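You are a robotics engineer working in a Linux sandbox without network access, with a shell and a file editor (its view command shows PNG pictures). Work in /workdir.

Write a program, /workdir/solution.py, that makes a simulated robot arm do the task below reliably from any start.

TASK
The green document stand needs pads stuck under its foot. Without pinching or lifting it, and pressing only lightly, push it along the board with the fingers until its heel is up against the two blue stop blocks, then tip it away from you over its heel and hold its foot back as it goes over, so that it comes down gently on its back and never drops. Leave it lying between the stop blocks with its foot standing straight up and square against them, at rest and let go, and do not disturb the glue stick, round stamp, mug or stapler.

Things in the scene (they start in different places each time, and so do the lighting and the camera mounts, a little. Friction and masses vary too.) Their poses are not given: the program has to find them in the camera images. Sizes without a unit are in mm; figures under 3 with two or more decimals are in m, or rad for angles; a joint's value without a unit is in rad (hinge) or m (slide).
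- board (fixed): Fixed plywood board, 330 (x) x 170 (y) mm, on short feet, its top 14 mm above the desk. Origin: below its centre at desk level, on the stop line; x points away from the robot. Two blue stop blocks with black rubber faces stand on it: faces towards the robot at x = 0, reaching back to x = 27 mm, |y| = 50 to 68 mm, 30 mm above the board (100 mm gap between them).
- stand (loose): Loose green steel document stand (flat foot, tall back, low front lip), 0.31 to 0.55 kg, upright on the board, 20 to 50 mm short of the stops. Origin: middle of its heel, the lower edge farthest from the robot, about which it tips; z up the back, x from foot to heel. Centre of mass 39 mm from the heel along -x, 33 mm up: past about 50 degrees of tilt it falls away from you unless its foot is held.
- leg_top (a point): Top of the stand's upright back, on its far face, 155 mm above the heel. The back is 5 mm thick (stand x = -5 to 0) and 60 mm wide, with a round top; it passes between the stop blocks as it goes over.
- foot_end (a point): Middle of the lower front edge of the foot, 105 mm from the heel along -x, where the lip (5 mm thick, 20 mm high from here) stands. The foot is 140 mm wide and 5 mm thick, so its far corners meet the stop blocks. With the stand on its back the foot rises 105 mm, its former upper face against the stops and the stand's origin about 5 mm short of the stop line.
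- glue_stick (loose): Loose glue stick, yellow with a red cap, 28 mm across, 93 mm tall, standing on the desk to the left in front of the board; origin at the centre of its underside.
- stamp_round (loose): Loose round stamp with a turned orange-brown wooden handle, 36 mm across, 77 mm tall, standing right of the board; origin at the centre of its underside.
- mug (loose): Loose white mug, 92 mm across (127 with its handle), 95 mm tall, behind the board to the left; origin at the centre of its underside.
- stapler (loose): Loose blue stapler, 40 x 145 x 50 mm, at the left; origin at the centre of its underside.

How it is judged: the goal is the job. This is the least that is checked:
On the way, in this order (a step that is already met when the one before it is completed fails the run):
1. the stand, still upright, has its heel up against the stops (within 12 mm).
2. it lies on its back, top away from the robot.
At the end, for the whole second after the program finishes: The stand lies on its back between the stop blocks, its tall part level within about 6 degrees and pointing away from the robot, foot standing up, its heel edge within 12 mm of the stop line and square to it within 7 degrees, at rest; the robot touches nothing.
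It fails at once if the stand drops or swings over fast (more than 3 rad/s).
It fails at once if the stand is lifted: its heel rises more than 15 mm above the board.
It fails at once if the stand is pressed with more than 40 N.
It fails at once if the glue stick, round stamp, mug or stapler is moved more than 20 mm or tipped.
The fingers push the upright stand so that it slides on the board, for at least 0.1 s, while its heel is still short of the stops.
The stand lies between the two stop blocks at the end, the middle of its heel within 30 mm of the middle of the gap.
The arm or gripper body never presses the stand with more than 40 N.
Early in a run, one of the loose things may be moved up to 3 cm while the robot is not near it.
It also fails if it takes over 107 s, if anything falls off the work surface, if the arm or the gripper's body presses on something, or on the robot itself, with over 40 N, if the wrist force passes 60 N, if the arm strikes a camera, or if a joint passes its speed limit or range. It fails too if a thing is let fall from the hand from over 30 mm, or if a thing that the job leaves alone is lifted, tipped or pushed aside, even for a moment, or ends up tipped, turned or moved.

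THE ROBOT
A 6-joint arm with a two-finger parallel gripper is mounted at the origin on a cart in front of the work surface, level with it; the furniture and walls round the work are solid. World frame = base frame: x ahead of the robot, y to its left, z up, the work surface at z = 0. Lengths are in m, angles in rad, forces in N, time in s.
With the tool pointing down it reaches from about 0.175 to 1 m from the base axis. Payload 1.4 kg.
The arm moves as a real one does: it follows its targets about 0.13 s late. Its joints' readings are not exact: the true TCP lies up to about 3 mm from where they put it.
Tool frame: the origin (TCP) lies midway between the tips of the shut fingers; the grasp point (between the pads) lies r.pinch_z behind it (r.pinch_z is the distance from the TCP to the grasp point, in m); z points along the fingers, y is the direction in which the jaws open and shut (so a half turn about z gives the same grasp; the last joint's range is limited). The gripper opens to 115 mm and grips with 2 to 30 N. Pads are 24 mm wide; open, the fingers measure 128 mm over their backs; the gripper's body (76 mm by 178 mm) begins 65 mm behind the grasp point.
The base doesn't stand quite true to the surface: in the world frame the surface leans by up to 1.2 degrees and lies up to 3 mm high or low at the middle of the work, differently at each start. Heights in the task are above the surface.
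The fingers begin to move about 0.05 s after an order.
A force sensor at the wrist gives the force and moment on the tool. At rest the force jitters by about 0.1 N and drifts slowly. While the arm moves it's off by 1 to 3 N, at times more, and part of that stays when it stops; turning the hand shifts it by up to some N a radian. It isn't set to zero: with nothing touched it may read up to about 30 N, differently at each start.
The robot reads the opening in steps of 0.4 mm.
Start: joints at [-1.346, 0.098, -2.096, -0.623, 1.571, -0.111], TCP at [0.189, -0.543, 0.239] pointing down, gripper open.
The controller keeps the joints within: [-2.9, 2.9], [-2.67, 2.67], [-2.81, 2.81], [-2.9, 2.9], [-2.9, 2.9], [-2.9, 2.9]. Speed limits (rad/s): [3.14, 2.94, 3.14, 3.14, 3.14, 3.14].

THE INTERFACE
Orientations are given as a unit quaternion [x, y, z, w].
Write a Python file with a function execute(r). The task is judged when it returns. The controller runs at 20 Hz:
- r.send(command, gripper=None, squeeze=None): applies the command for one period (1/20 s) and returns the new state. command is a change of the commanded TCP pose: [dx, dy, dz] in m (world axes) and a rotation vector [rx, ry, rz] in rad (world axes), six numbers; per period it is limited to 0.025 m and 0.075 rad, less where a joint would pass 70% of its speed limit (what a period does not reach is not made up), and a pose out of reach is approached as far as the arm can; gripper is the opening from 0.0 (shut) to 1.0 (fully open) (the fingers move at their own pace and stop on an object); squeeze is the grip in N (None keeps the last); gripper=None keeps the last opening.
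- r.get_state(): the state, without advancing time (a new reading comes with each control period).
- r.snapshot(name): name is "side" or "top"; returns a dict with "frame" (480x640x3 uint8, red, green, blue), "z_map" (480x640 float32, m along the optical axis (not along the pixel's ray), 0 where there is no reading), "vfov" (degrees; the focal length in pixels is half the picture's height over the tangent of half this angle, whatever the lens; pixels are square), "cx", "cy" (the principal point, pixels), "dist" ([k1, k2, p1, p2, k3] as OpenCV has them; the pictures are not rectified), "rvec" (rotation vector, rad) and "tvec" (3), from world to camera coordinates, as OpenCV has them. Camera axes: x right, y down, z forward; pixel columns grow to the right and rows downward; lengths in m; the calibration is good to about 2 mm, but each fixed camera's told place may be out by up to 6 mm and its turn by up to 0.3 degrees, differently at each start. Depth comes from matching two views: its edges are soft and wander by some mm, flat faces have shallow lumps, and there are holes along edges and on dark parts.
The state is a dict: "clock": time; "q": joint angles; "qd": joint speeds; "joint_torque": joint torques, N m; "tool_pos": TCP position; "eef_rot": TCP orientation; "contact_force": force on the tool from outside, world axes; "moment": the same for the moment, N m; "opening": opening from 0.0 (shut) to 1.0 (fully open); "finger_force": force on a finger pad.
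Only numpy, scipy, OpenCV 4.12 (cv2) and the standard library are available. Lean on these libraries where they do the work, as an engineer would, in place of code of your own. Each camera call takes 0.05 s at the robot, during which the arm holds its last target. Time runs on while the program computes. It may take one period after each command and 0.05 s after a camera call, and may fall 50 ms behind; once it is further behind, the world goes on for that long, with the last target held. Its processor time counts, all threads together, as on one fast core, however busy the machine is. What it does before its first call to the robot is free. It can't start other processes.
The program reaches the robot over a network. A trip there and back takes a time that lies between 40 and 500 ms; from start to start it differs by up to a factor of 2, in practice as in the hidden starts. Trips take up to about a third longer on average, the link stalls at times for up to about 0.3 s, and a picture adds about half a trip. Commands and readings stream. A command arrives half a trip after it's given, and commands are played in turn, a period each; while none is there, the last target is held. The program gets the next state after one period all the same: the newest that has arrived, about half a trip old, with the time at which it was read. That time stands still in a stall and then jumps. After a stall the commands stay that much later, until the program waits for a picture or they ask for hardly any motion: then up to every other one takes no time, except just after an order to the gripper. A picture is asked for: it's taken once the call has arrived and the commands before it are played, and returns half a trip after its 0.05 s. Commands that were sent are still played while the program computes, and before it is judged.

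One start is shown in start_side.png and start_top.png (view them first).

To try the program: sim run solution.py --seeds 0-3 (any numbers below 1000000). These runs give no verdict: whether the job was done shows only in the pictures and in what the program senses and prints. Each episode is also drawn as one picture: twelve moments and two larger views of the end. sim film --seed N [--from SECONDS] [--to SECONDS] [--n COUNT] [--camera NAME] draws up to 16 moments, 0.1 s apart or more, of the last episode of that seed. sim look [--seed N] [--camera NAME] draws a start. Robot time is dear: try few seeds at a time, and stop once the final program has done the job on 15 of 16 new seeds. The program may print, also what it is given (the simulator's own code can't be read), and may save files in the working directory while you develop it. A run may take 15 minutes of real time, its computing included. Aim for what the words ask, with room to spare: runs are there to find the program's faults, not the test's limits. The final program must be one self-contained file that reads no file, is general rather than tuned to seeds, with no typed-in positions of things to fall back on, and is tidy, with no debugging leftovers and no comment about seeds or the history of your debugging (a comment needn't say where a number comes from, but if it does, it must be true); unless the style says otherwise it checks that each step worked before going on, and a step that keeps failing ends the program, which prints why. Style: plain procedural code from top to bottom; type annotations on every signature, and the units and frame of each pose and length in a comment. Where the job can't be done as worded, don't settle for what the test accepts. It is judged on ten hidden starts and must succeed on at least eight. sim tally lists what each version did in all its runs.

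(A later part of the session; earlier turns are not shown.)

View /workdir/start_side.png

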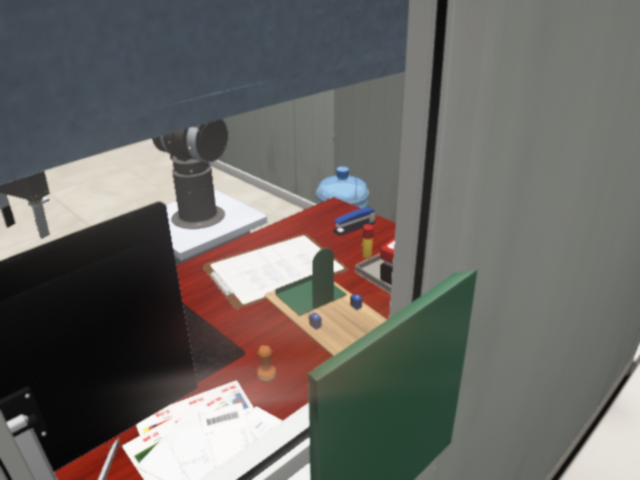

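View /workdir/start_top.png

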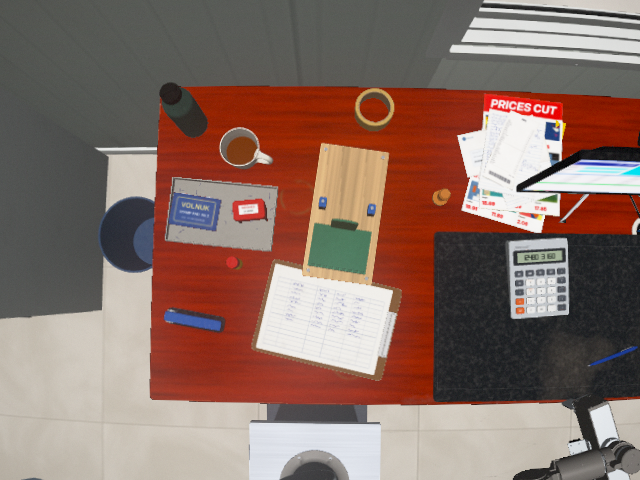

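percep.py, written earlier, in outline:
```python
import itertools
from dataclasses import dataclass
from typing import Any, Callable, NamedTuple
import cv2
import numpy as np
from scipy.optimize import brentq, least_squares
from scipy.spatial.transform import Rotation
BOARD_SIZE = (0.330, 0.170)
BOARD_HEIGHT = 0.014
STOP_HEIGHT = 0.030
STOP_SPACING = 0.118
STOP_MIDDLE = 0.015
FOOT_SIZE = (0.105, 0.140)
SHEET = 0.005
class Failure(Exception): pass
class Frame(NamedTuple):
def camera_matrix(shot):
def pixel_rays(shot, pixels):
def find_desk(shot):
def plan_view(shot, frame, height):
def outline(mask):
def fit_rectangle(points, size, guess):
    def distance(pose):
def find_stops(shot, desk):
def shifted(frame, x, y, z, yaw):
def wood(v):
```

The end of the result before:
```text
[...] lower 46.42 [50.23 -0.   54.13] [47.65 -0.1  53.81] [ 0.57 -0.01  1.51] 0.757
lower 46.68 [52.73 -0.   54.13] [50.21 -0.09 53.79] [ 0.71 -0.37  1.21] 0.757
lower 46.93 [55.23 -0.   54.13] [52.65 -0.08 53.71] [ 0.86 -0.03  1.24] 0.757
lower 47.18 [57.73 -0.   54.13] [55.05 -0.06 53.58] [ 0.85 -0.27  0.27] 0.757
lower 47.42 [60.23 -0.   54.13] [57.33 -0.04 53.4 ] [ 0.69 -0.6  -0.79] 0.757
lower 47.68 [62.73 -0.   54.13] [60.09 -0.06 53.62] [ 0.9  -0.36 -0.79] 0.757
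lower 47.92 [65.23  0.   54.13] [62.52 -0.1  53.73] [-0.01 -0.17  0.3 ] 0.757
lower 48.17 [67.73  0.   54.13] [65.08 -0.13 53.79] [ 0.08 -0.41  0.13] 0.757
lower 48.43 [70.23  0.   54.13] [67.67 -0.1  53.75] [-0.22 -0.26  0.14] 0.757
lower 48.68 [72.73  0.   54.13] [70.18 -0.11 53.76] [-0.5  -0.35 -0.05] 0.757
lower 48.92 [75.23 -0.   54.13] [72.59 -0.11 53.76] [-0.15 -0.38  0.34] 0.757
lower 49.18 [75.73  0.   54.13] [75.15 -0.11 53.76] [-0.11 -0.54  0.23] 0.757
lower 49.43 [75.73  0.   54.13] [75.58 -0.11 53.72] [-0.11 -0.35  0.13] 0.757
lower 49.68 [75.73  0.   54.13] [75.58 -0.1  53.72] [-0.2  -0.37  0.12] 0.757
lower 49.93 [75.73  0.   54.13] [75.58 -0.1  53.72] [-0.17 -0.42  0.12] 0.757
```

```bash
cd /workdir; sim film --seed 1 --from 30 --to 50 --n 16 --camera side
```

View /workdir/pics/film_6_1.png

```text
picture: /workdir/pics/part_0_1.png
```

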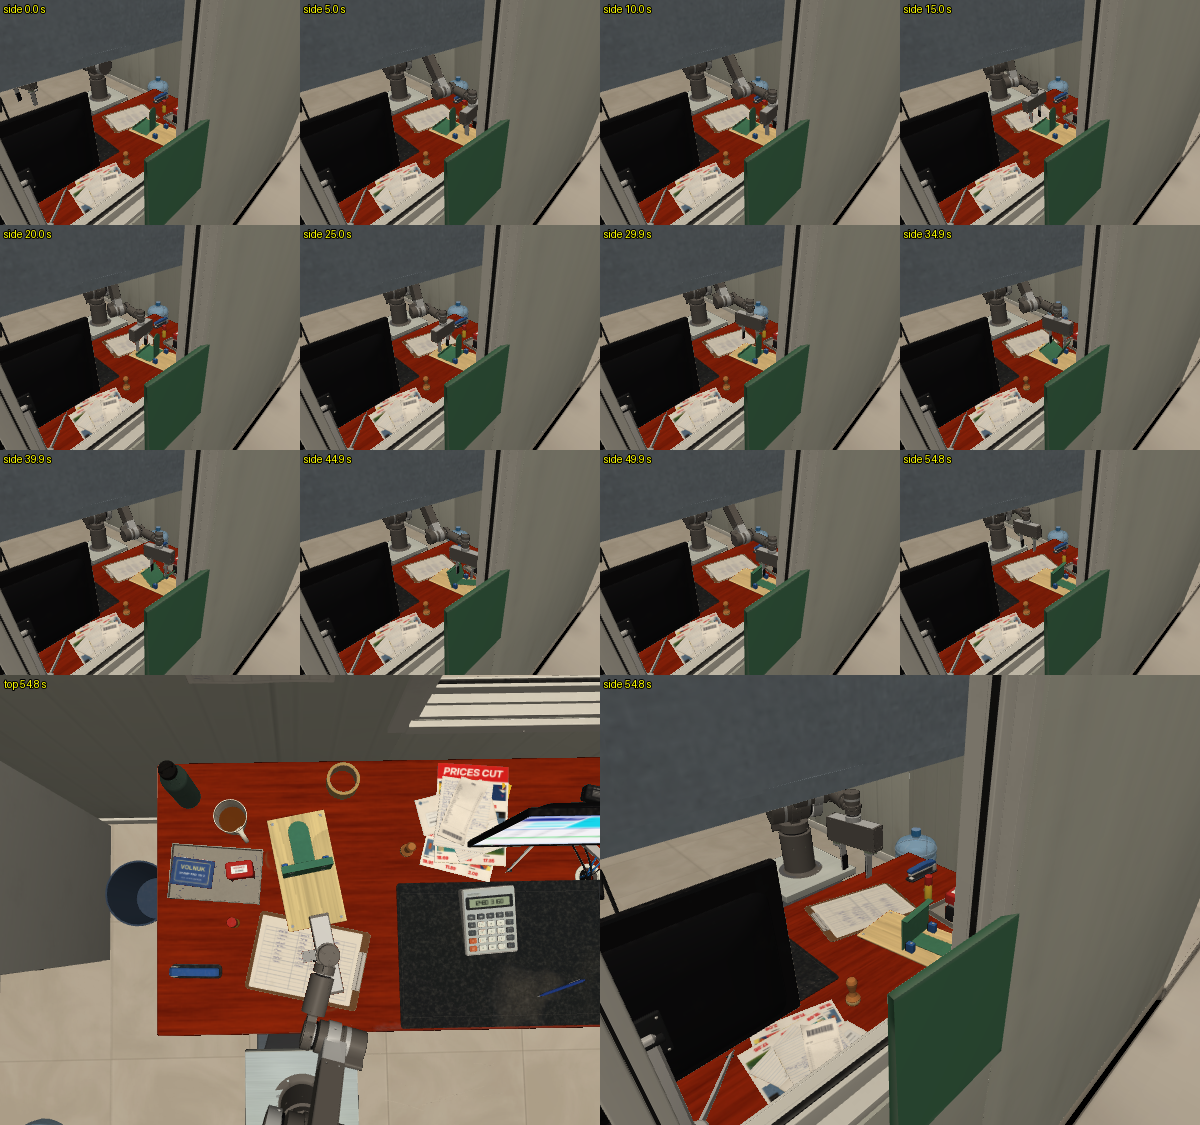

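```bash
cd /workdir; cat > v5.py <<'E'
from percep import *
import pickle
L,P,F=pickle.load(open('data/e2.pkl','rb'));C=Frame(F[1][0],Rotation.from_matrix(F[1][1]))
ims=[cv2.resize(plan_view(P[i],C,h)[::-1,::-1,::-1].copy(),None,fx=2,fy=2) for i,h in((2,0.005),(2,0.03),(4,0.005))]
for im in ims:
    for y in (441,441-54,441-300): im[y,::4]=(0,0,255)
s=[cv2.resize(P[i]['frame'][170:390,230:421,::-1],None,fx=4,fy=4,interpolation=cv2.INTER_CUBIC) for i in (3,5)]
a=np.hstack(ims);b=np.hstack(s);b=np.pad(b,((0,0),(0,a.shape[1]-b.shape[1]),(0,0)))
cv2.imwrite('t.png',np.vstack([a,b]))
E
python3 v5.py
```

View /workdir/t.png

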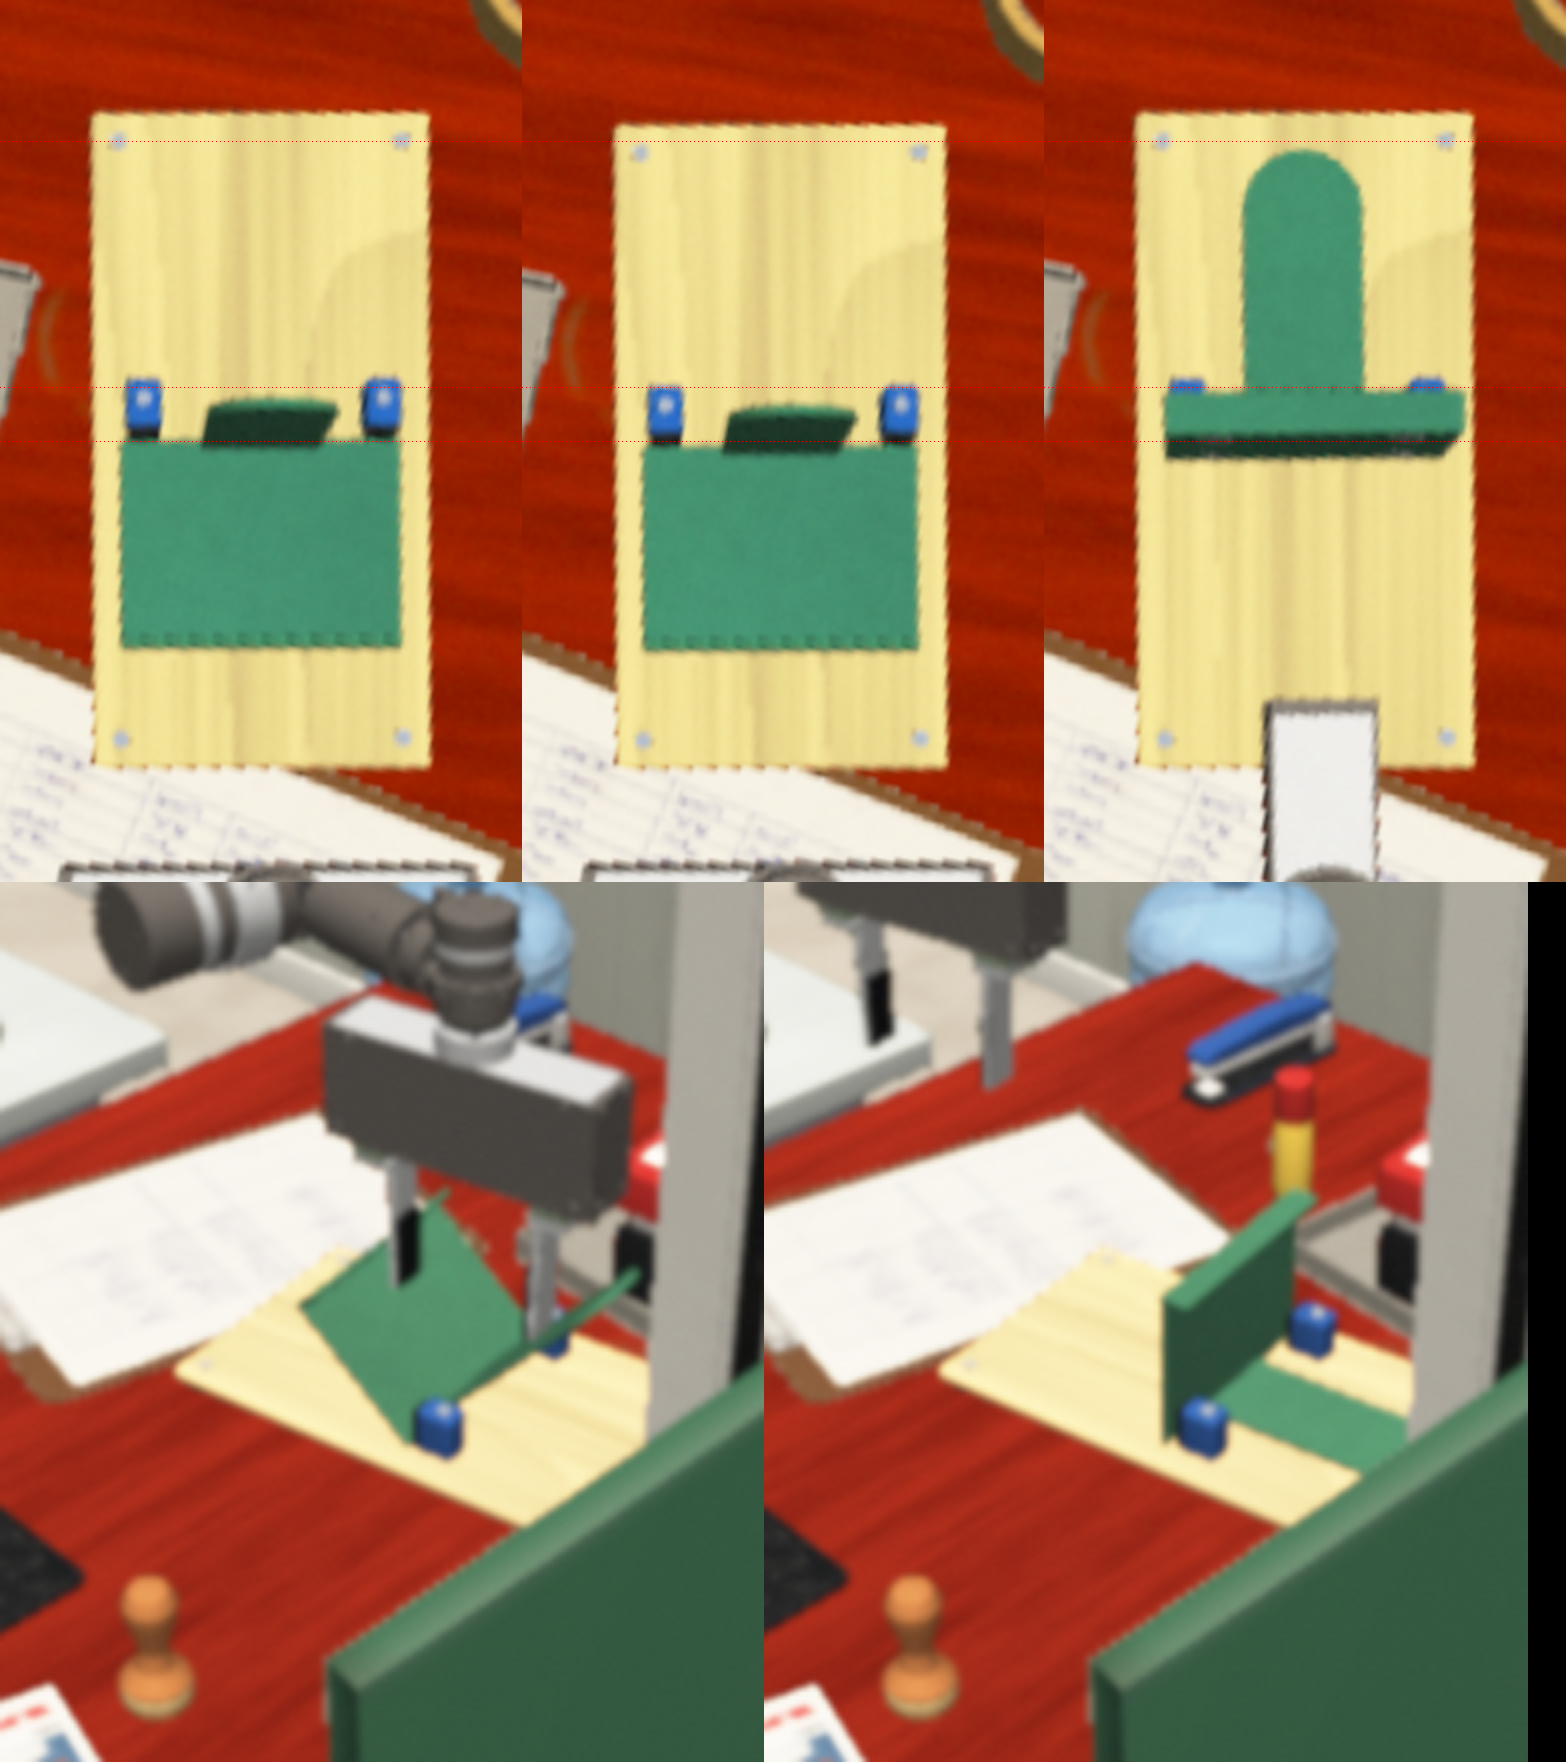

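```bash
cd /workdir; cat > solution.py <<'E'
"""Push the document stand up to the stops and lay it gently on its back.

The stand is an L. Two fingers push its lip until the heel meets the stops. The
open hand then goes inside the L: the back of the far finger tips the stand, and
the back of the near finger holds the foot once the stand is past its balance.
Nothing is ever between the pads. A last push squares the foot on the stops.

Units: m, rad, N, s. Frames:
  world  the robot's base frame.
  board  origin on the board's top face, at the middle of the stop line; x away
         from the robot, z up. It is found twice: as the top camera sees it (for
         reading pictures) and corrected by touch (for moving the arm).
  stand  origin at the middle of the heel; x from foot to heel, z up the back.
"""

import itertools
from dataclasses import dataclass
from typing import Any, NamedTuple

import cv2
import numpy as np
from scipy.optimize import least_squares
from scipy.spatial.transform import Rotation

# Board and stand (m).
BOARD_HEIGHT = 0.014  # above the desk
STOP_HEIGHT = 0.030  # above the board
STOP_MIDDLE = 0.0135  # board x of a stop's middle
STOP_SPACING = 0.118  # between the stops' middles
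SHEET = 0.005  # thickness of the stand's foot and back
FOOT_LENGTH = 0.105
FOOT_WIDTH = 0.140
BACK_LENGTH = 0.155
BACK_WIDTH = 0.060
LIP_HEIGHT = 0.020

# Hand (m), and its attitudes (tool axes in the board frame).
FULL_OPENING = 0.115
FINGER_THICKNESS = 0.0065
FINGER_HALF_WIDTH = 0.012
PUSH_SPAN = 0.088  # over the fingers' backs while pushing
TIP_SPAN = 0.100  # over the fingers' backs while tipping
SEAT_LEAN = np.radians(20)  # keeps the gripper's body off the raised foot
JAWS_ACROSS = Rotation.from_euler("x", np.pi)  # pointing down, jaws along y
JAWS_ALONG = Rotation.from_euler("z", -np.pi / 2) * JAWS_ACROSS  # jaws along x
JAWS_LEANING = Rotation.from_euler("y", -SEAT_LEAN) * JAWS_ACROSS  # tips lead in +x

# Motion.
RATE = 20  # control periods per s
TRAVEL_SPEED = 0.18  # m/s
TURN_SPEED = 0.7  # rad/s
PUSH_SPEED = 0.015  # m/s
TIP_SPEED = 0.010  # m/s
TOUCH_FORCE = 2.5  # N, marks a touch from above
STOP_FORCE = 6.5  # N, more than it takes to slide the stand
FORCE_LIMIT = 28.0  # N, ends the program
CAMERA_ERROR = 0.016  # m, allowed between the camera's board frame and the arm's
TRAVEL_HEIGHT = 0.19  # m, board z at which the fingertips clear the upright stand
LOOKOUT = (-0.25, 0.0, 0.06)  # m, board frame: TCP place that leaves the stand in view
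TRIES = 3

# Accepted errors in the stand's pose, as the camera sees it.
HEEL_TOLERANCE = 0.005  # m, along board x
SIDE_TOLERANCE = 0.014  # m, along board y
YAW_TOLERANCE = np.radians(3)


class Failure(Exception):
    """A step of the job could not be done."""


class Frame(NamedTuple):
    """A frame's origin (m) and axes in the world frame."""

    origin: np.ndarray
    rot: Rotation


class Heel(NamedTuple):
    """The middle of the stand's heel (m) and its yaw (rad) in the board frame."""

    x: float
    y: float
    yaw: float


@dataclass
class Arm:
    """The robot, its commanded TCP pose (m, world) and its idle force (N, world)."""

    robot: Any
    pos: np.ndarray
    rot: Rotation
    idle_force: np.ndarray


# ---------------------------------------------------------------- frames


def to_world(frame: Frame, point: Any) -> np.ndarray:
    """Points (m) of the frame, in the world frame."""
    return frame.origin + frame.rot.apply(point)


def to_local(frame: Frame, point: np.ndarray) -> np.ndarray:
    """Points (m) of the world frame, in the frame."""
    return frame.rot.inv().apply(point - frame.origin)


def shifted(frame: Frame, x: float = 0, y: float = 0, z: float = 0, yaw: float = 0) -> Frame:
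    """The frame moved along its own axes (m), then turned about its z (rad)."""
    return Frame(to_world(frame, [x, y, z]), frame.rot * Rotation.from_euler("z", yaw))


# ---------------------------------------------------------------- vision


def camera_matrix(shot: dict) -> np.ndarray:
    """The picture's intrinsic matrix (pixels)."""
    focal = shot["frame"].shape[0] / 2 / np.tan(np.radians(shot["vfov"]) / 2)
    return np.array([[focal, 0, shot["cx"]], [0, focal, shot["cy"]], [0, 0, 1]])


def pixel_rays(shot: dict, pixels: np.ndarray) -> tuple[np.ndarray, np.ndarray]:
    """The camera's place (m, world) and each pixel's ray per m of depth (world)."""
    flat = cv2.undistortPoints(pixels.astype(float)[:, None], camera_matrix(shot), shot["dist"])
    camera_rot = Rotation.from_rotvec(shot["rvec"]).inv()
    rays = camera_rot.apply(cv2.convertPointsToHomogeneous(flat)[:, 0])
    return camera_rot.apply(-shot["tvec"]), rays


def find_desk(shot: dict) -> Frame:
    """A frame whose xy plane is the desk, robustly fitted to the depth picture."""
    height, width = shot["z_map"].shape
    rows, cols = np.mgrid[0:height:4, 0:width:4].reshape(2, -1)
    eye, rays = pixel_rays(shot, np.c_[cols, rows])
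    points = eye + rays * shot["z_map"][rows, cols, None]  # m, world
    points = points[np.abs(points[:, 2]) < 0.03]
    slope_x, slope_y, level = least_squares(
        lambda plane: points[:, :2] @ plane[:2] + plane[2] - points[:, 2],
        np.zeros(3), loss="cauchy", f_scale=0.002).x
    tilt = Rotation.align_vectors([[-slope_x, -slope_y, 1]], [[0, 0, 1]])[0]
    return Frame(np.array([0, 0, level]), tilt)


def green_outline(shot: dict, board: Frame) -> np.ndarray:
    """Outline (xy in m, board frame, 1 mm apart) of the largest green patch on the board."""
    x, y = np.mgrid[-210:171, -120:121] / 1000
    points = to_world(board, np.c_[x.ravel(), y.ravel(), np.full(x.size, SHEET)])
    pixels = cv2.projectPoints(
        points, shot["rvec"], shot["tvec"], camera_matrix(shot), shot["dist"])[0]
    plan = cv2.remap(
        shot["frame"], pixels.reshape(*x.shape, 2).astype(np.float32), None, cv2.INTER_LINEAR)
    red, green, blue = cv2.split(plan.astype(np.int16))
    mask = ((green > red + 10) & (green > blue)).astype(np.uint8)
    contours = cv2.findContours(mask, cv2.RETR_EXTERNAL, cv2.CHAIN_APPROX_NONE)[0]
    if not contours:
        return np.empty((0, 2))
    cols, rows = max(contours, key=cv2.contourArea)[:, 0].T
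    return np.c_[x[rows, cols], y[rows, cols]]


def fit_plate(outline: np.ndarray, middle: float, size: tuple[float, float], radius: float,
              guess: Heel, least_length: float) -> Heel | None:
    """Fit a rounded rectangle to an outline (m, board frame).

    The rectangle's middle lies `middle` (m) ahead of the heel; its size and corner
    radius are in m. None if less than `least_length` (m) of the outline fits it.
    """
    def distance(heel: np.ndarray) -> np.ndarray:
        cos, sin = np.cos(heel[2]), np.sin(heel[2])
        local = (outline - heel[:2]) @ [[cos, -sin], [sin, cos]] - [middle, 0]
        excess = np.abs(local) - np.array(size) / 2 + radius
        return np.hypot(*np.maximum(excess, 0).T) + np.minimum(excess.max(axis=1), 0) - radius

    heel = np.array(guess)
    for scale in (0.004, 0.001):
        heel = least_squares(distance, heel, loss="cauchy", f_scale=scale).x
    fitting_length = np.sum(np.abs(distance(heel)) < 0.003) / 1000
    return Heel(*heel) if fitting_length >= least_length else None


def find_upright(shot: dict, board: Frame) -> Heel | None:
    """The stand's heel from the outline of its foot, or None if it is not seen upright."""
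    outline = green_outline(shot, board)
    if not len(outline):
        return None
    x, y = outline.mean(axis=0)
    guess = Heel(x + FOOT_LENGTH / 2, y, 0)
    return fit_plate(outline, -FOOT_LENGTH / 2, (FOOT_LENGTH, FOOT_WIDTH), 0, guess, 0.27)


def find_lying(shot: dict, board: Frame) -> Heel | None:
    """The stand's heel from the outline of its back, or None if it is not seen lying."""
    outline = green_outline(shot, board)
    outline = outline[outline[:, 0] > 0.05]  # beyond what the raised foot hides
    if not len(outline):
        return None
    guess = Heel(outline[:, 0].max() - BACK_LENGTH, outline[:, 1].mean(), 0)
    return fit_plate(
        outline, BACK_LENGTH / 2, (BACK_LENGTH, BACK_WIDTH), BACK_WIDTH / 2, guess, 0.13)


def find_board(shot: dict) -> Frame | None:
    """The board frame, from the pair of blue stops that has the stand before it."""
    desk = find_desk(shot)
    hsv = cv2.cvtColor(shot["frame"], cv2.COLOR_RGB2HSV)
    blue = cv2.inRange(hsv, (100, 110, 60), (125, 255, 255))
    _, _, stats, centres = cv2.connectedComponentsWithStats(blue)
    areas = stats[:, cv2.CC_STAT_AREA]
    centres = centres[(areas > 25) & (areas < 160)]
    if len(centres) < 2:
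        return None
    eye, rays = pixel_rays(shot, centres)
    eye, rays = to_local(desk, eye), desk.rot.inv().apply(rays)
    tops = (eye + rays * (BOARD_HEIGHT + STOP_HEIGHT - eye[2]) / rays[:, 2:])[:, :2]  # m, desk
    for left, right in itertools.permutations(tops, 2):
        dx, dy = left - right
        if dy > 0 and abs(np.hypot(dx, dy) - STOP_SPACING) < 0.008:
            between = shifted(desk, *(left + right) / 2, BOARD_HEIGHT, np.arctan2(-dx, dy))
            board = shifted(between, x=-STOP_MIDDLE)
            if find_upright(shot, board) is not None:
                return board
    return None


def is_placed(heel: Heel | None, x: float) -> bool:
    """Whether the heel is at board x (m), square to the stops and centred on them."""
    return (heel is not None and abs(heel.x - x) < HEEL_TOLERANCE
            and abs(heel.y) < SIDE_TOLERANCE and abs(heel.yaw) < YAW_TOLERANCE)


def describe(heel: Heel | None) -> str:
    """The heel's pose in the board frame, in words."""
    if heel is None:
        return "not seen"
    return f"x {heel.x * 1000:.1f} mm, y {heel.y * 1000:.1f} mm, {np.degrees(heel.yaw):.1f} deg"


# ---------------------------------------------------------------- motion


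def step(arm: Arm, pos: np.ndarray, rot: Rotation | None = None,
         opening: float | None = None) -> dict:
    """Command a TCP pose (m, world) for one period and return the new state."""
    rot = arm.rot if rot is None else rot
    command = np.r_[pos - arm.pos, (rot * arm.rot.inv()).as_rotvec()]
    state = arm.robot.send(command, gripper=opening)
    arm.pos, arm.rot = pos, rot
    force = np.linalg.norm(state["contact_force"] - arm.idle_force)
    if force > FORCE_LIMIT:
        arm.robot.send(np.r_[state["tool_pos"] - pos, np.zeros(3)])
        raise Failure(f"the hand met something with {force:.0f} N")
    return state


def move(arm: Arm, frame: Frame, point: Any, attitude: Rotation | None = None,
         span: float | None = None, speed: float = TRAVEL_SPEED) -> None:
    """Move the TCP smoothly and straight to a point (m) and attitude in the frame.

    `span` (m) is the width over the fingers' backs, `speed` the mean speed (m/s).
    """
    start, start_rot = arm.pos, arm.rot
    shift = to_world(frame, point) - start
    goal_rot = start_rot if attitude is None else frame.rot * attitude
    turn = (goal_rot * start_rot.inv()).as_rotvec()
    opening = None if span is None else (span - 2 * FINGER_THICKNESS) / FULL_OPENING
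    duration = max(np.linalg.norm(shift) / speed, np.linalg.norm(turn) / TURN_SPEED, 0.5)
    for share in (1 - np.cos(np.linspace(0, np.pi, int(duration * RATE) + 1)[1:])) / 2:
        step(arm, start + share * shift, Rotation.from_rotvec(share * turn) * start_rot, opening)


def follow(arm: Arm, frame: Frame, path: np.ndarray, speed: float) -> None:
    """Move the TCP through points (m) of the frame at an even speed (m/s)."""
    path = np.vstack([arm.pos, to_world(frame, path)])
    along = np.r_[0, np.cumsum(np.linalg.norm(np.diff(path, axis=0), axis=1))]
    for length in np.linspace(0, along[-1], int(along[-1] / speed * RATE) + 2)[1:]:
        step(arm, np.array([np.interp(length, along, axis) for axis in path.T]))


def settle(arm: Arm) -> np.ndarray:
    """Wait for the arm to come to rest; return the force it then reads (N, world)."""
    forces = [step(arm, arm.pos)["contact_force"] for _ in range(int(0.9 * RATE))]
    return np.mean(forces[-5:], axis=0)


def creep(arm: Arm, frame: Frame, direction: Any, reach: float, force: float,
          zero: np.ndarray) -> np.ndarray | None:
    """From rest, feel along a direction of the frame for at most `reach` (m).

    Stops when the reading, less `zero` (N, world), resists with `force` (N). Returns
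    the TCP's place of contact (m, in the frame), or None if nothing resisted. The
    command stays about 1 mm ahead of the newest reading, which keeps the force low
    however late the readings come.
    """
    axis = frame.rot.apply(direction)
    start, first_reading = arm.pos, arm.robot.get_state()["tool_pos"]
    ordered = reached = 0.0  # m along the axis
    while ordered < reach:
        ordered += np.clip(reached + 0.0009 - ordered, 0.000015, 0.0002)
        state = step(arm, start + ordered * axis)
        reached = (state["tool_pos"] - first_reading) @ axis
        if (zero - state["contact_force"]) @ axis > force:
            step(arm, start + reached * axis)
            return to_local(frame, arm.pos)
    return None


def look(arm: Arm, board: Frame) -> dict:
    """Draw the hand back out of the way and take a picture from above."""
    height = max(to_local(board, arm.pos)[2], LOOKOUT[2])  # m, board z
    move(arm, board, [*LOOKOUT[:2], height], JAWS_ACROSS, PUSH_SPAN)
    for _ in range(int(0.3 * RATE)):
        step(arm, arm.pos)
    return arm.robot.snapshot("top")


# ---------------------------------------------------------------- steps of the job


def feel_level(arm: Arm, frame: Frame, x: float, level: float) -> Frame:
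    """Touch a face at x and z = `level` (m, in the frame); return the frame corrected in z."""
    move(arm, frame, [x, 0, level + CAMERA_ERROR], speed=0.15)
    contact = creep(arm, frame, [0, 0, -1], 2 * CAMERA_ERROR, TOUCH_FORCE, settle(arm))
    if contact is None:
        raise Failure("the fingers felt no surface where the camera saw one")
    return shifted(frame, z=contact[2] - level)


def feel_board(arm: Arm, seen: Frame) -> Frame:
    """The board frame with its height felt on the bare part beyond the stops."""
    x = 0.085  # m, board frame
    move(arm, seen, [-0.15, 0, TRAVEL_HEIGHT + 0.03], JAWS_ACROSS, PUSH_SPAN, speed=0.25)
    move(arm, seen, [x, 0, TRAVEL_HEIGHT + 0.01])
    board = feel_level(arm, seen, x, 0)
    move(arm, board, [x, 0, TRAVEL_HEIGHT])
    return board


def centre_stand(arm: Arm, board: Frame, heel: Heel) -> None:
    """Slide the upright stand sideways to the board's middle by the edge of its foot."""
    side = np.sign(heel.y)
    stand = shifted(board, heel.x, heel.y, yaw=heel.yaw)
    move(arm, stand, [-0.16, 0, 0.05], JAWS_ACROSS)
    move(arm, stand, [-0.065, 0, 0.05])
    board = shifted(board, z=to_local(stand, feel_level(arm, stand, -0.065, SHEET).origin)[2])
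    stand = shifted(board, heel.x, heel.y, yaw=heel.yaw)
    # TCP (m, stand frame) with the fingers' edges against the foot's edge.
    x, y, z = -0.05, side * (FOOT_WIDTH / 2 + FINGER_HALF_WIDTH), 0.002
    outside = y + side * CAMERA_ERROR
    move(arm, stand, [-0.065, 0, 0.05])
    move(arm, stand, [-0.065, outside, 0.05])
    move(arm, stand, [x, outside, 0.05], JAWS_ALONG, span=0.065)
    move(arm, stand, [x, outside, z], speed=0.05)
    centred = shifted(board, heel.x)
    move(arm, centred, [x, y, z], JAWS_ALONG, speed=PUSH_SPEED)
    move(arm, centred, [x, outside, z])
    move(arm, centred, [x, outside, TRAVEL_HEIGHT])


def push_to_stops(arm: Arm, board: Frame, heel: Heel, attitude: Rotation,
                  grip: np.ndarray, doubt: float) -> float | None:
    """Push the stand with both fingers until the stops resist.

    `grip` is the TCP's place (m, board axes, from the heel) with the fingers on the
    stand; the last `doubt` (m) before the stop line is covered by feel. Returns the
    heel's board x (m) as felt at the stops, or None if they were not felt.
    """
    stand = shifted(board, heel.x, heel.y, yaw=heel.yaw)
    behind = grip - [doubt + 0.006, 0, 0]
    move(arm, stand, [behind[0], 0, 0.05], attitude, PUSH_SPAN)
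    move(arm, stand, behind, speed=0.05)
    zero = settle(arm)
    move(arm, board, grip - [doubt, 0, 0], attitude, speed=PUSH_SPEED)
    settle(arm)
    contact = creep(arm, board, [1, 0, 0], 2 * doubt + 0.004, STOP_FORCE, zero)
    move(arm, board, to_local(board, arm.pos) - [0.015, 0, 0], speed=0.03)
    return None if contact is None else contact[0] - grip[0]


def slide_upright(arm: Arm, seen: Frame, board: Frame) -> tuple[Frame, Heel]:
    """Bring the upright stand's heel to the stops; return the board frame corrected in x."""
    grip = np.array([-FOOT_LENGTH - FINGER_HALF_WIDTH, 0, LIP_HEIGHT / 2])
    heel = find_upright(look(arm, board), seen)
    for _ in range(TRIES):
        print("upright stand:", describe(heel))
        felt = None
        if heel is None:
            pass
        elif abs(heel.y) > SIDE_TOLERANCE:
            centre_stand(arm, board, heel)
        else:
            felt = push_to_stops(arm, board, heel, JAWS_ACROSS, grip, CAMERA_ERROR)
        heel = find_upright(look(arm, board), seen)
        if felt is not None and is_placed(heel, 0):
            print("heel at the stops:", describe(heel))
            return shifted(board, x=felt), heel
    raise Failure(f"the heel would not come up to the stops ({describe(heel)})")


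def tipping_path(tilt: np.ndarray, reach: np.ndarray) -> np.ndarray:
    """TCP places (m, board frame) with the far fingertip on the tilted stand's back.

    `reach` (m) is the fingertip's stand z at each tilt (rad). As the stand tilts, the
    foot's upper edge stays on the stops and the heel backs away from them.
    """
    sin, cos = np.sin(tilt), np.cos(tilt)
    x = (reach - SHEET) * sin - SHEET * cos - TIP_SPAN / 2
    return np.c_[x, np.zeros_like(x), reach * cos + SHEET * sin]


def nested_reach(tilt: Any) -> Any:
    """The far fingertip's stand z (m) when the near one is on the foot, at a tilt (rad)."""
    return SHEET + TIP_SPAN * np.sin(tilt)


def tip_to_balance(arm: Arm, board: Frame) -> np.ndarray:
    """Tip the stand to about 40 degrees and sink the hand until it is felt to fill the L.

    Returns that place of the TCP (m, board frame). If the foot is not felt under the
    near finger, the stand is set upright again before the next try.
    """
    high = 0.09  # m, stand z at which the gripper's body clears the upright back
    tilt = np.radians(np.linspace(0, 40, 41))
    reach = np.interp(tilt, tilt[[20, -1]], [high, nested_reach(tilt[-1]) + 0.005])
    path = tipping_path(tilt, reach)
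    ready = path[0] - [0.010, 0, 0]
    move(arm, board, ready - [0.08, 0, 0], JAWS_ALONG, TIP_SPAN)
    move(arm, board, ready, speed=0.08)
    for _ in range(TRIES):
        follow(arm, board, path, TIP_SPEED)
        contact = creep(arm, board, [0, 0, -1], 0.010, TOUCH_FORCE, settle(arm))
        if contact is not None:
            return contact
        follow(arm, board, np.vstack([path[::-1], ready]), TIP_SPEED)
    raise Failure("the near finger never felt the foot, so the stand was left upright")


def lower_onto_back(arm: Arm, board: Frame, contact: np.ndarray) -> None:
    """From the nested TCP place (m, board frame), carry the stand over and let it down."""
    # Through the balance the hand keeps filling the L, with 1 mm of play.
    tilt = np.radians(np.linspace(30, 55, 51))
    nested = tipping_path(tilt, nested_reach(tilt))
    nested[:, 2] += contact[2] - np.interp(contact[0], nested[:, 0], nested[:, 2]) + 0.001
    follow(arm, board, nested[nested[:, 0] > contact[0]], 0.6 * TIP_SPEED)

    # Then the foot, and later its lip, leans on the near finger. The hand sinks towards
    # the end, so that its friction presses the heel down and keeps it from skidding.
    landed = LIP_HEIGHT - SHEET + TIP_SPAN / 2  # m, TCP's board x with the stand flat
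    x = np.linspace(nested[-1, 0], landed + 0.012, 60)
    sink = 0.012 * np.clip((x - landed + 0.035) / 0.04, 0, 1) ** 2
    follow(arm, board, np.c_[x, np.zeros_like(x), nested[-1, 2] - sink], 0.8 * TIP_SPEED)
    move(arm, board, [x[-1] + 0.005, 0, 0.15], speed=0.1)


def seat_lying(arm: Arm, seen: Frame, board: Frame) -> Heel:
    """Push the lying stand's raised foot square against the stops; return its heel."""
    seated = shifted(board, x=-SHEET)
    grip = np.array([-FINGER_HALF_WIDTH * np.cos(SEAT_LEAN), 0, STOP_HEIGHT / 2])
    heel = find_lying(look(arm, board), seen)
    for _ in range(TRIES):
        print("lying stand:", describe(heel))
        felt = None
        if heel is not None:
            short = heel._replace(x=heel.x + SHEET)
            felt = push_to_stops(arm, shifted(seated, y=heel.y), short._replace(y=0),
                                 JAWS_LEANING, grip, 0.005)
        heel = find_lying(look(arm, board), seen)
        if felt is not None and is_placed(heel, -SHEET):
            return heel
    raise Failure(f"the stand would not lie square against the stops ({describe(heel)})")


def see_board(arm: Arm) -> Frame:
    """The board frame as the top camera sees it."""
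    for _ in range(TRIES):
        seen = find_board(arm.robot.snapshot("top"))
        if seen is not None:
            return seen
    raise Failure("the camera found no stop blocks with the stand before them")


def execute(r: Any) -> None:
    """Do the job, or print why it had to stop."""
    state = r.get_state()
    arm = Arm(r, state["tool_pos"], Rotation.from_quat(state["eef_rot"]), state["contact_force"])
    try:
        seen = see_board(arm)
        board = feel_board(arm, seen)
        board, heel = slide_upright(arm, seen, board)
        in_line = shifted(board, y=heel.y)
        contact = tip_to_balance(arm, in_line)
        lower_onto_back(arm, in_line, contact)
        heel = seat_lying(arm, seen, board)
        print("done, the stand lies against the stops:", describe(heel))
    except Failure as failure:
        print("stopped:", failure)
E
cat > wrap.py <<'E'

import pickle as _pk, sys as _sys, time as _t
_exec=execute
class _Proxy:
    def __init__(s,r): s.r=r;s.log=[];s.pics=[];s.board=None
    def get_state(s): return s.r.get_state()
    def snapshot(s,n):
        p=s.r.snapshot(n);s.pics.append((s.r.get_state()['clock'],p));return p
    def send(s,c,gripper=None):
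        st=s.r.send(c,gripper=gripper);f=_sys._getframe(2);n=[]
        while f and f.f_code.co_name!='execute':
            n.append(f.f_code.co_name)
            if f.f_code.co_name=='lower_onto_back': s.board=f.f_locals['board']
            f=f.f_back
        s.log.append(('/'.join(n[::-1]),st));return st
def execute(r):
    p=_Proxy(r)
    try: _exec(p)
    finally:
        b=p.board
        _pk.dump((p.log,p.pics,b and (b.origin,b.rot.as_matrix())),open('/workdir/data/r%d.pkl'%int(_t.time()*1000),'wb'))
        if p.pics: print('first look',describe(find_upright(p.pics[0][1],find_board(p.pics[0][1]))), find_board(p.pics[0][1]).origin.round(4), b and b.origin.round(4))
E
cat > an.py <<'E'
import pickle,sys,glob,numpy as np,itertools
np.set_printoptions(suppress=True,linewidth=200,precision=1)
fs=sorted(glob.glob('data/r*.pkl'))[-int(sys.argv[1]):]
for f in fs:
    L,P,B=pickle.load(open(f,'rb'));o,R=B if B else (np.zeros(3),np.eye(3))
    F=np.array([s['contact_force'] for _,s in L])@R;X=(np.array([s['tool_pos'] for _,s in L])-o)@R*1000;T=np.array([s['clock'] for _,s in L]);tags=[t for t,_ in L]
    print(f);i=0
    for t,g in itertools.groupby(tags):
        n=len(list(g));b=F[max(i-8,0):max(i,1)].mean(0) if False else F[:5].mean(0)
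        d=F[i:i+n]-b
        if 'creep' in t or len(sys.argv)>2: print('  ',t,'t=%.1f dur %.1f'%(T[i],n/20),'end',X[min(i+n+3,len(X)-1)],'median F',np.median(d,0),'peak %.1f'%np.linalg.norm(F[i:i+n+15]-b,axis=1).max())
        i+=n
    idx=[i for i,t in enumerate(tags) if t.startswith('lower_onto_back/follow')]
    if idx:
        z=F[idx[-1]+10:idx[-1]+25].mean(0)
        for a,nm in((0,'Fx'),(2,'Fz')): print('   ',nm,np.array([(F[i:i+10,a]-z[a]).mean() for i in range(idx[0]+4,idx[-1]+6,10)]))
        print('    x ',np.array([X[i+5,0] for i in range(idx[0]+4,idx[-1]+6,10)]).round().astype(int))
E
cat solution.py wrap.py > dev.py; sim run dev.py --seeds 0-3; python3 an.py 4
```

```text
seed 0: ran (70.43 s, 0.59 s of it while the program computed)
  peaks (forces smoothed over 0.04 s; joint_speed as a share of its limit): {'wrist_N': 14.8, 'joint_speed': 0.36}
  printed:
    upright stand: x -25.3 mm, y 5.1 mm, 2.4 deg
    heel at the stops: x 1.9 mm, y 0.5 mm, 0.1 deg
    lying stand: x -5.9 mm, y 1.0 mm, 0.0 deg
    done, the stand lies against the stops: x -5.9 mm, y 1.0 mm, 0.0 deg
    first look x -25.3 mm, y 5.1 mm, 2.4 deg [ 0.6679 -0.1065  0.0169] [ 0.6646 -0.1053  0.0135]
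seed 1: ran (68.59 s, 0.47 s of it while the program computed)
  peaks (forces smoothed over 0.04 s; joint_speed as a share of its limit): {'wrist_N': 14.15, 'joint_speed': 0.4}
  printed:
    upright stand: x -40.0 mm, y -1.3 mm, -1.2 deg
    heel at the stops: x 0.9 mm, y 0.7 mm, 0.1 deg
    lying stand: x -5.1 mm, y 0.8 mm, -0.4 deg
    done, the stand lies against the stops: x -5.1 mm, y 0.7 mm, -0.4 deg
    first look x -40.0 mm, y -1.3 mm, -1.2 deg [ 0.6559 -0.0181  0.0098] [ 0.6576 -0.0171  0.01  ]
seed 2: ran (68.04 s, 0.59 s of it while the program computed)
  peaks (forces smoothed over 0.04 s; joint_speed as a share of its limit): {'wrist_N': 15.18, 'joint_speed': 0.38}
  printed:
    upright stand: x -31.3 mm, y 2.7 mm, -4.2 deg
    heel at the stops: x 1.9 mm, y 3.4 mm, 0.1 deg
    lying stand: x -5.1 mm, y 4.2 mm, -0.7 deg
    done, the stand lies against the stops: x -5.1 mm, y 4.2 mm, -0.7 deg
    first look x -31.3 mm, y 2.8 mm, -4.1 deg [ 0.6547 -0.1019  0.0117] [ 0.65   -0.0976  0.0096]
seed 3: ran (70.88 s, 0.33 s of it while the program computed)
  peaks (forces smoothed over 0.04 s; joint_speed as a share of its limit): {'wrist_N': 12.82, 'joint_speed': 0.4}
  printed:
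    upright stand: x -44.9 mm, y -1.6 mm, -2.7 deg
    heel at the stops: x 2.2 mm, y 1.9 mm, 0.6 deg
    lying stand: x -6.4 mm, y 1.6 mm, 0.1 deg
    done, the stand lies against the stops: x -6.0 mm, y 1.3 mm, 0.1 deg
    first look x -44.9 mm, y -1.7 mm, -2.7 deg [ 0.6414 -0.1154  0.0199] [ 0.6422 -0.1135  0.0097]
seed 0 drawn, picture: /workdir/pics/film_10_0.png
seed 1 drawn, picture: /workdir/pics/film_10_1.png
seed 2 drawn, picture: /workdir/pics/film_10_2.png
seed 3 drawn, picture: /workdir/pics/film_10_3.png
4 run
data/r1799220368654.pkl
   feel_board/feel_level/creep t=6.0 dur 5.0 end [90.8 -4.1  1.3] median F [-0.1 -0.   0. ] peak 15.2
   slide_upright/push_to_stops/creep t=20.6 dur 4.3 end [-116.7   -4.    10.8] median F [-1.6  0.  -0.3] peak 12.6
   tip_to_balance/creep t=37.9 dur 2.7 end [-8.6 -0.7 57.5] median F [-0.2 -0.1  1.2] peak 5.7
   seat_lying/push_to_stops/creep t=61.2 dur 3.0 end [-14.8   0.1  15.6] median F [-0.1  0.1 -0. ] peak 9.2
    Fx [-0.2 -0.8 -0.9 -0.5 -0.5 -0.2 -0.  -0.2 -0.3  0.   0.2  0.4  0.5  0.5  0.9  1.   0.9  1.2  1.3  1.5  1.6  1.7  0.9 -0.3 -0.2]
    Fz [ 2.9 -0.   0.1  0.4  0.2  0.3  0.1  0.5  0.7  0.9  1.4  1.6  0.8  1.1  1.2  1.4  1.4  1.5  1.7  1.9  1.8  2.2  1.1  0.   0. ]
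    x  [-9 -6 -2  0  3  6  9 12 15 19 23 27 31 35 39 43 47 51 54 58 62 65 68 73 77]
data/r1799220369262.pkl
   feel_board/feel_level/creep t=6.0 dur 4.2 end [83.4 -1.5  1.7] median F [0.4 0.7 0.1] peak 12.4
   slide_upright/push_to_stops/creep t=20.4 dur 5.9 end [-117.    -1.4   11.2] median F [-1.4  0.7  1.3] peak 13.7
   tip_to_balance/creep t=39.2 dur 2.4 end [-8.9 -0.9 57.6] median F [0.  0.2 1.1] peak 5.6
   seat_lying/push_to_stops/creep t=62.0 dur 2.9 end [-14.9  -0.8  16. ] median F [0.3 0.5 0.2] peak 9.2
    Fx [-0.  -0.6 -0.8 -0.4 -0.2 -0.1 -0.1  0.1 -0.2  0.   0.2  0.4  0.8  0.6  0.7  0.8  0.9  1.   1.3  1.2  1.3  1.5  0.5 -0.2 -0.1]
    Fz [ 1.9 -0.1 -0.2 -0.2  0.1 -0.3 -0.2  0.1  0.2  0.7  1.   1.4  0.8  0.7  1.   0.9  1.3  1.6  1.4  1.4  1.5  1.7  0.6  0.  -0.2]
    x  [-9 -6 -3  0  3  6  9 12 15 19 23 27 31 35 39 43 47 51 55 58 62 65 68 73 77]
data/r1799220370278.pkl
   feel_board/feel_level/creep t=6.0 dur 5.7 end [88.6 -0.6  0.9] median F [-0.7 -0.3  0. ] peak 15.4
   slide_upright/push_to_stops/creep t=20.9 dur 5.3 end [-117.    -0.7   10.4] median F [-2.  -0.1 -0.9] peak 13.1
   tip_to_balance/creep t=39.3 dur 3.0 end [-8.9 -0.1 56.7] median F [0.2 0.3 1.1] peak 5.8
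   seat_lying/push_to_stops/creep t=63.0 dur 3.5 end [-15.1   0.5  15.2] median F [-0.7 -0.2  0. ] peak 9.6
    Fx [-0.4 -0.9 -0.9 -0.7 -0.6 -0.4 -0.5 -0.3 -0.3 -0.2  0.1  0.2  0.4  0.4  0.5  0.7  0.6  0.8  1.   1.   1.4  1.3  0.7 -0.3 -0.5]
    Fz [3.5 0.2 0.2 0.  0.1 0.1 0.2 0.4 0.6 1.  1.3 1.7 1.  1.2 1.1 1.2 1.3 1.5 1.6 1.5 1.7 2.  1.2 0.4 0.2]
    x  [-9 -6 -3 -1  2  5  8 11 14 18 22 26 30 34 38 42 45 49 53 57 61 64 68 71 75]
data/r1799220374253.pkl
   feel_board/feel_level/creep t=5.8 dur 6.8 end [84.6 -2.6  1.7] median F [-0.2  0.  -0.4] peak 12.9
   slide_upright/push_to_stops/creep t=22.8 dur 5.7 end [-116.8   -2.7   11.1] median F [-1.4  0.1  0.7] peak 11.5
   tip_to_balance/creep t=41.4 dur 2.5 end [-8.8 -0.9 57.2] median F [-0.2  0.   0.5] peak 5.5
   seat_lying/push_to_stops/creep t=64.3 dur 2.9 end [-15.1  -1.2  16. ] median F [-0.3  0.1 -0.2] peak 8.4
    Fx [-0.7 -0.5 -0.3 -0.2 -0.1  0.1  0.1  0.2  0.2  0.2  0.5  0.7  0.5  0.7  0.8  0.8  0.8  1.   1.2  1.3  1.4  1.4  0.2 -0.   0.1]
    Fz [ 1.9 -0.1 -0.1  0.  -0.1  0.   0.1  0.2  0.4  0.7  1.   1.1  0.6  0.6  0.7  0.7  0.9  1.1  1.1  1.1  1.4  1.5  0.2  0.1 -0.2]
    x  [-9 -5 -3  0  3  6  9 12 15 19 23 27 31 35 39 43 47 51 54 58 62 65 68 73 77]
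```

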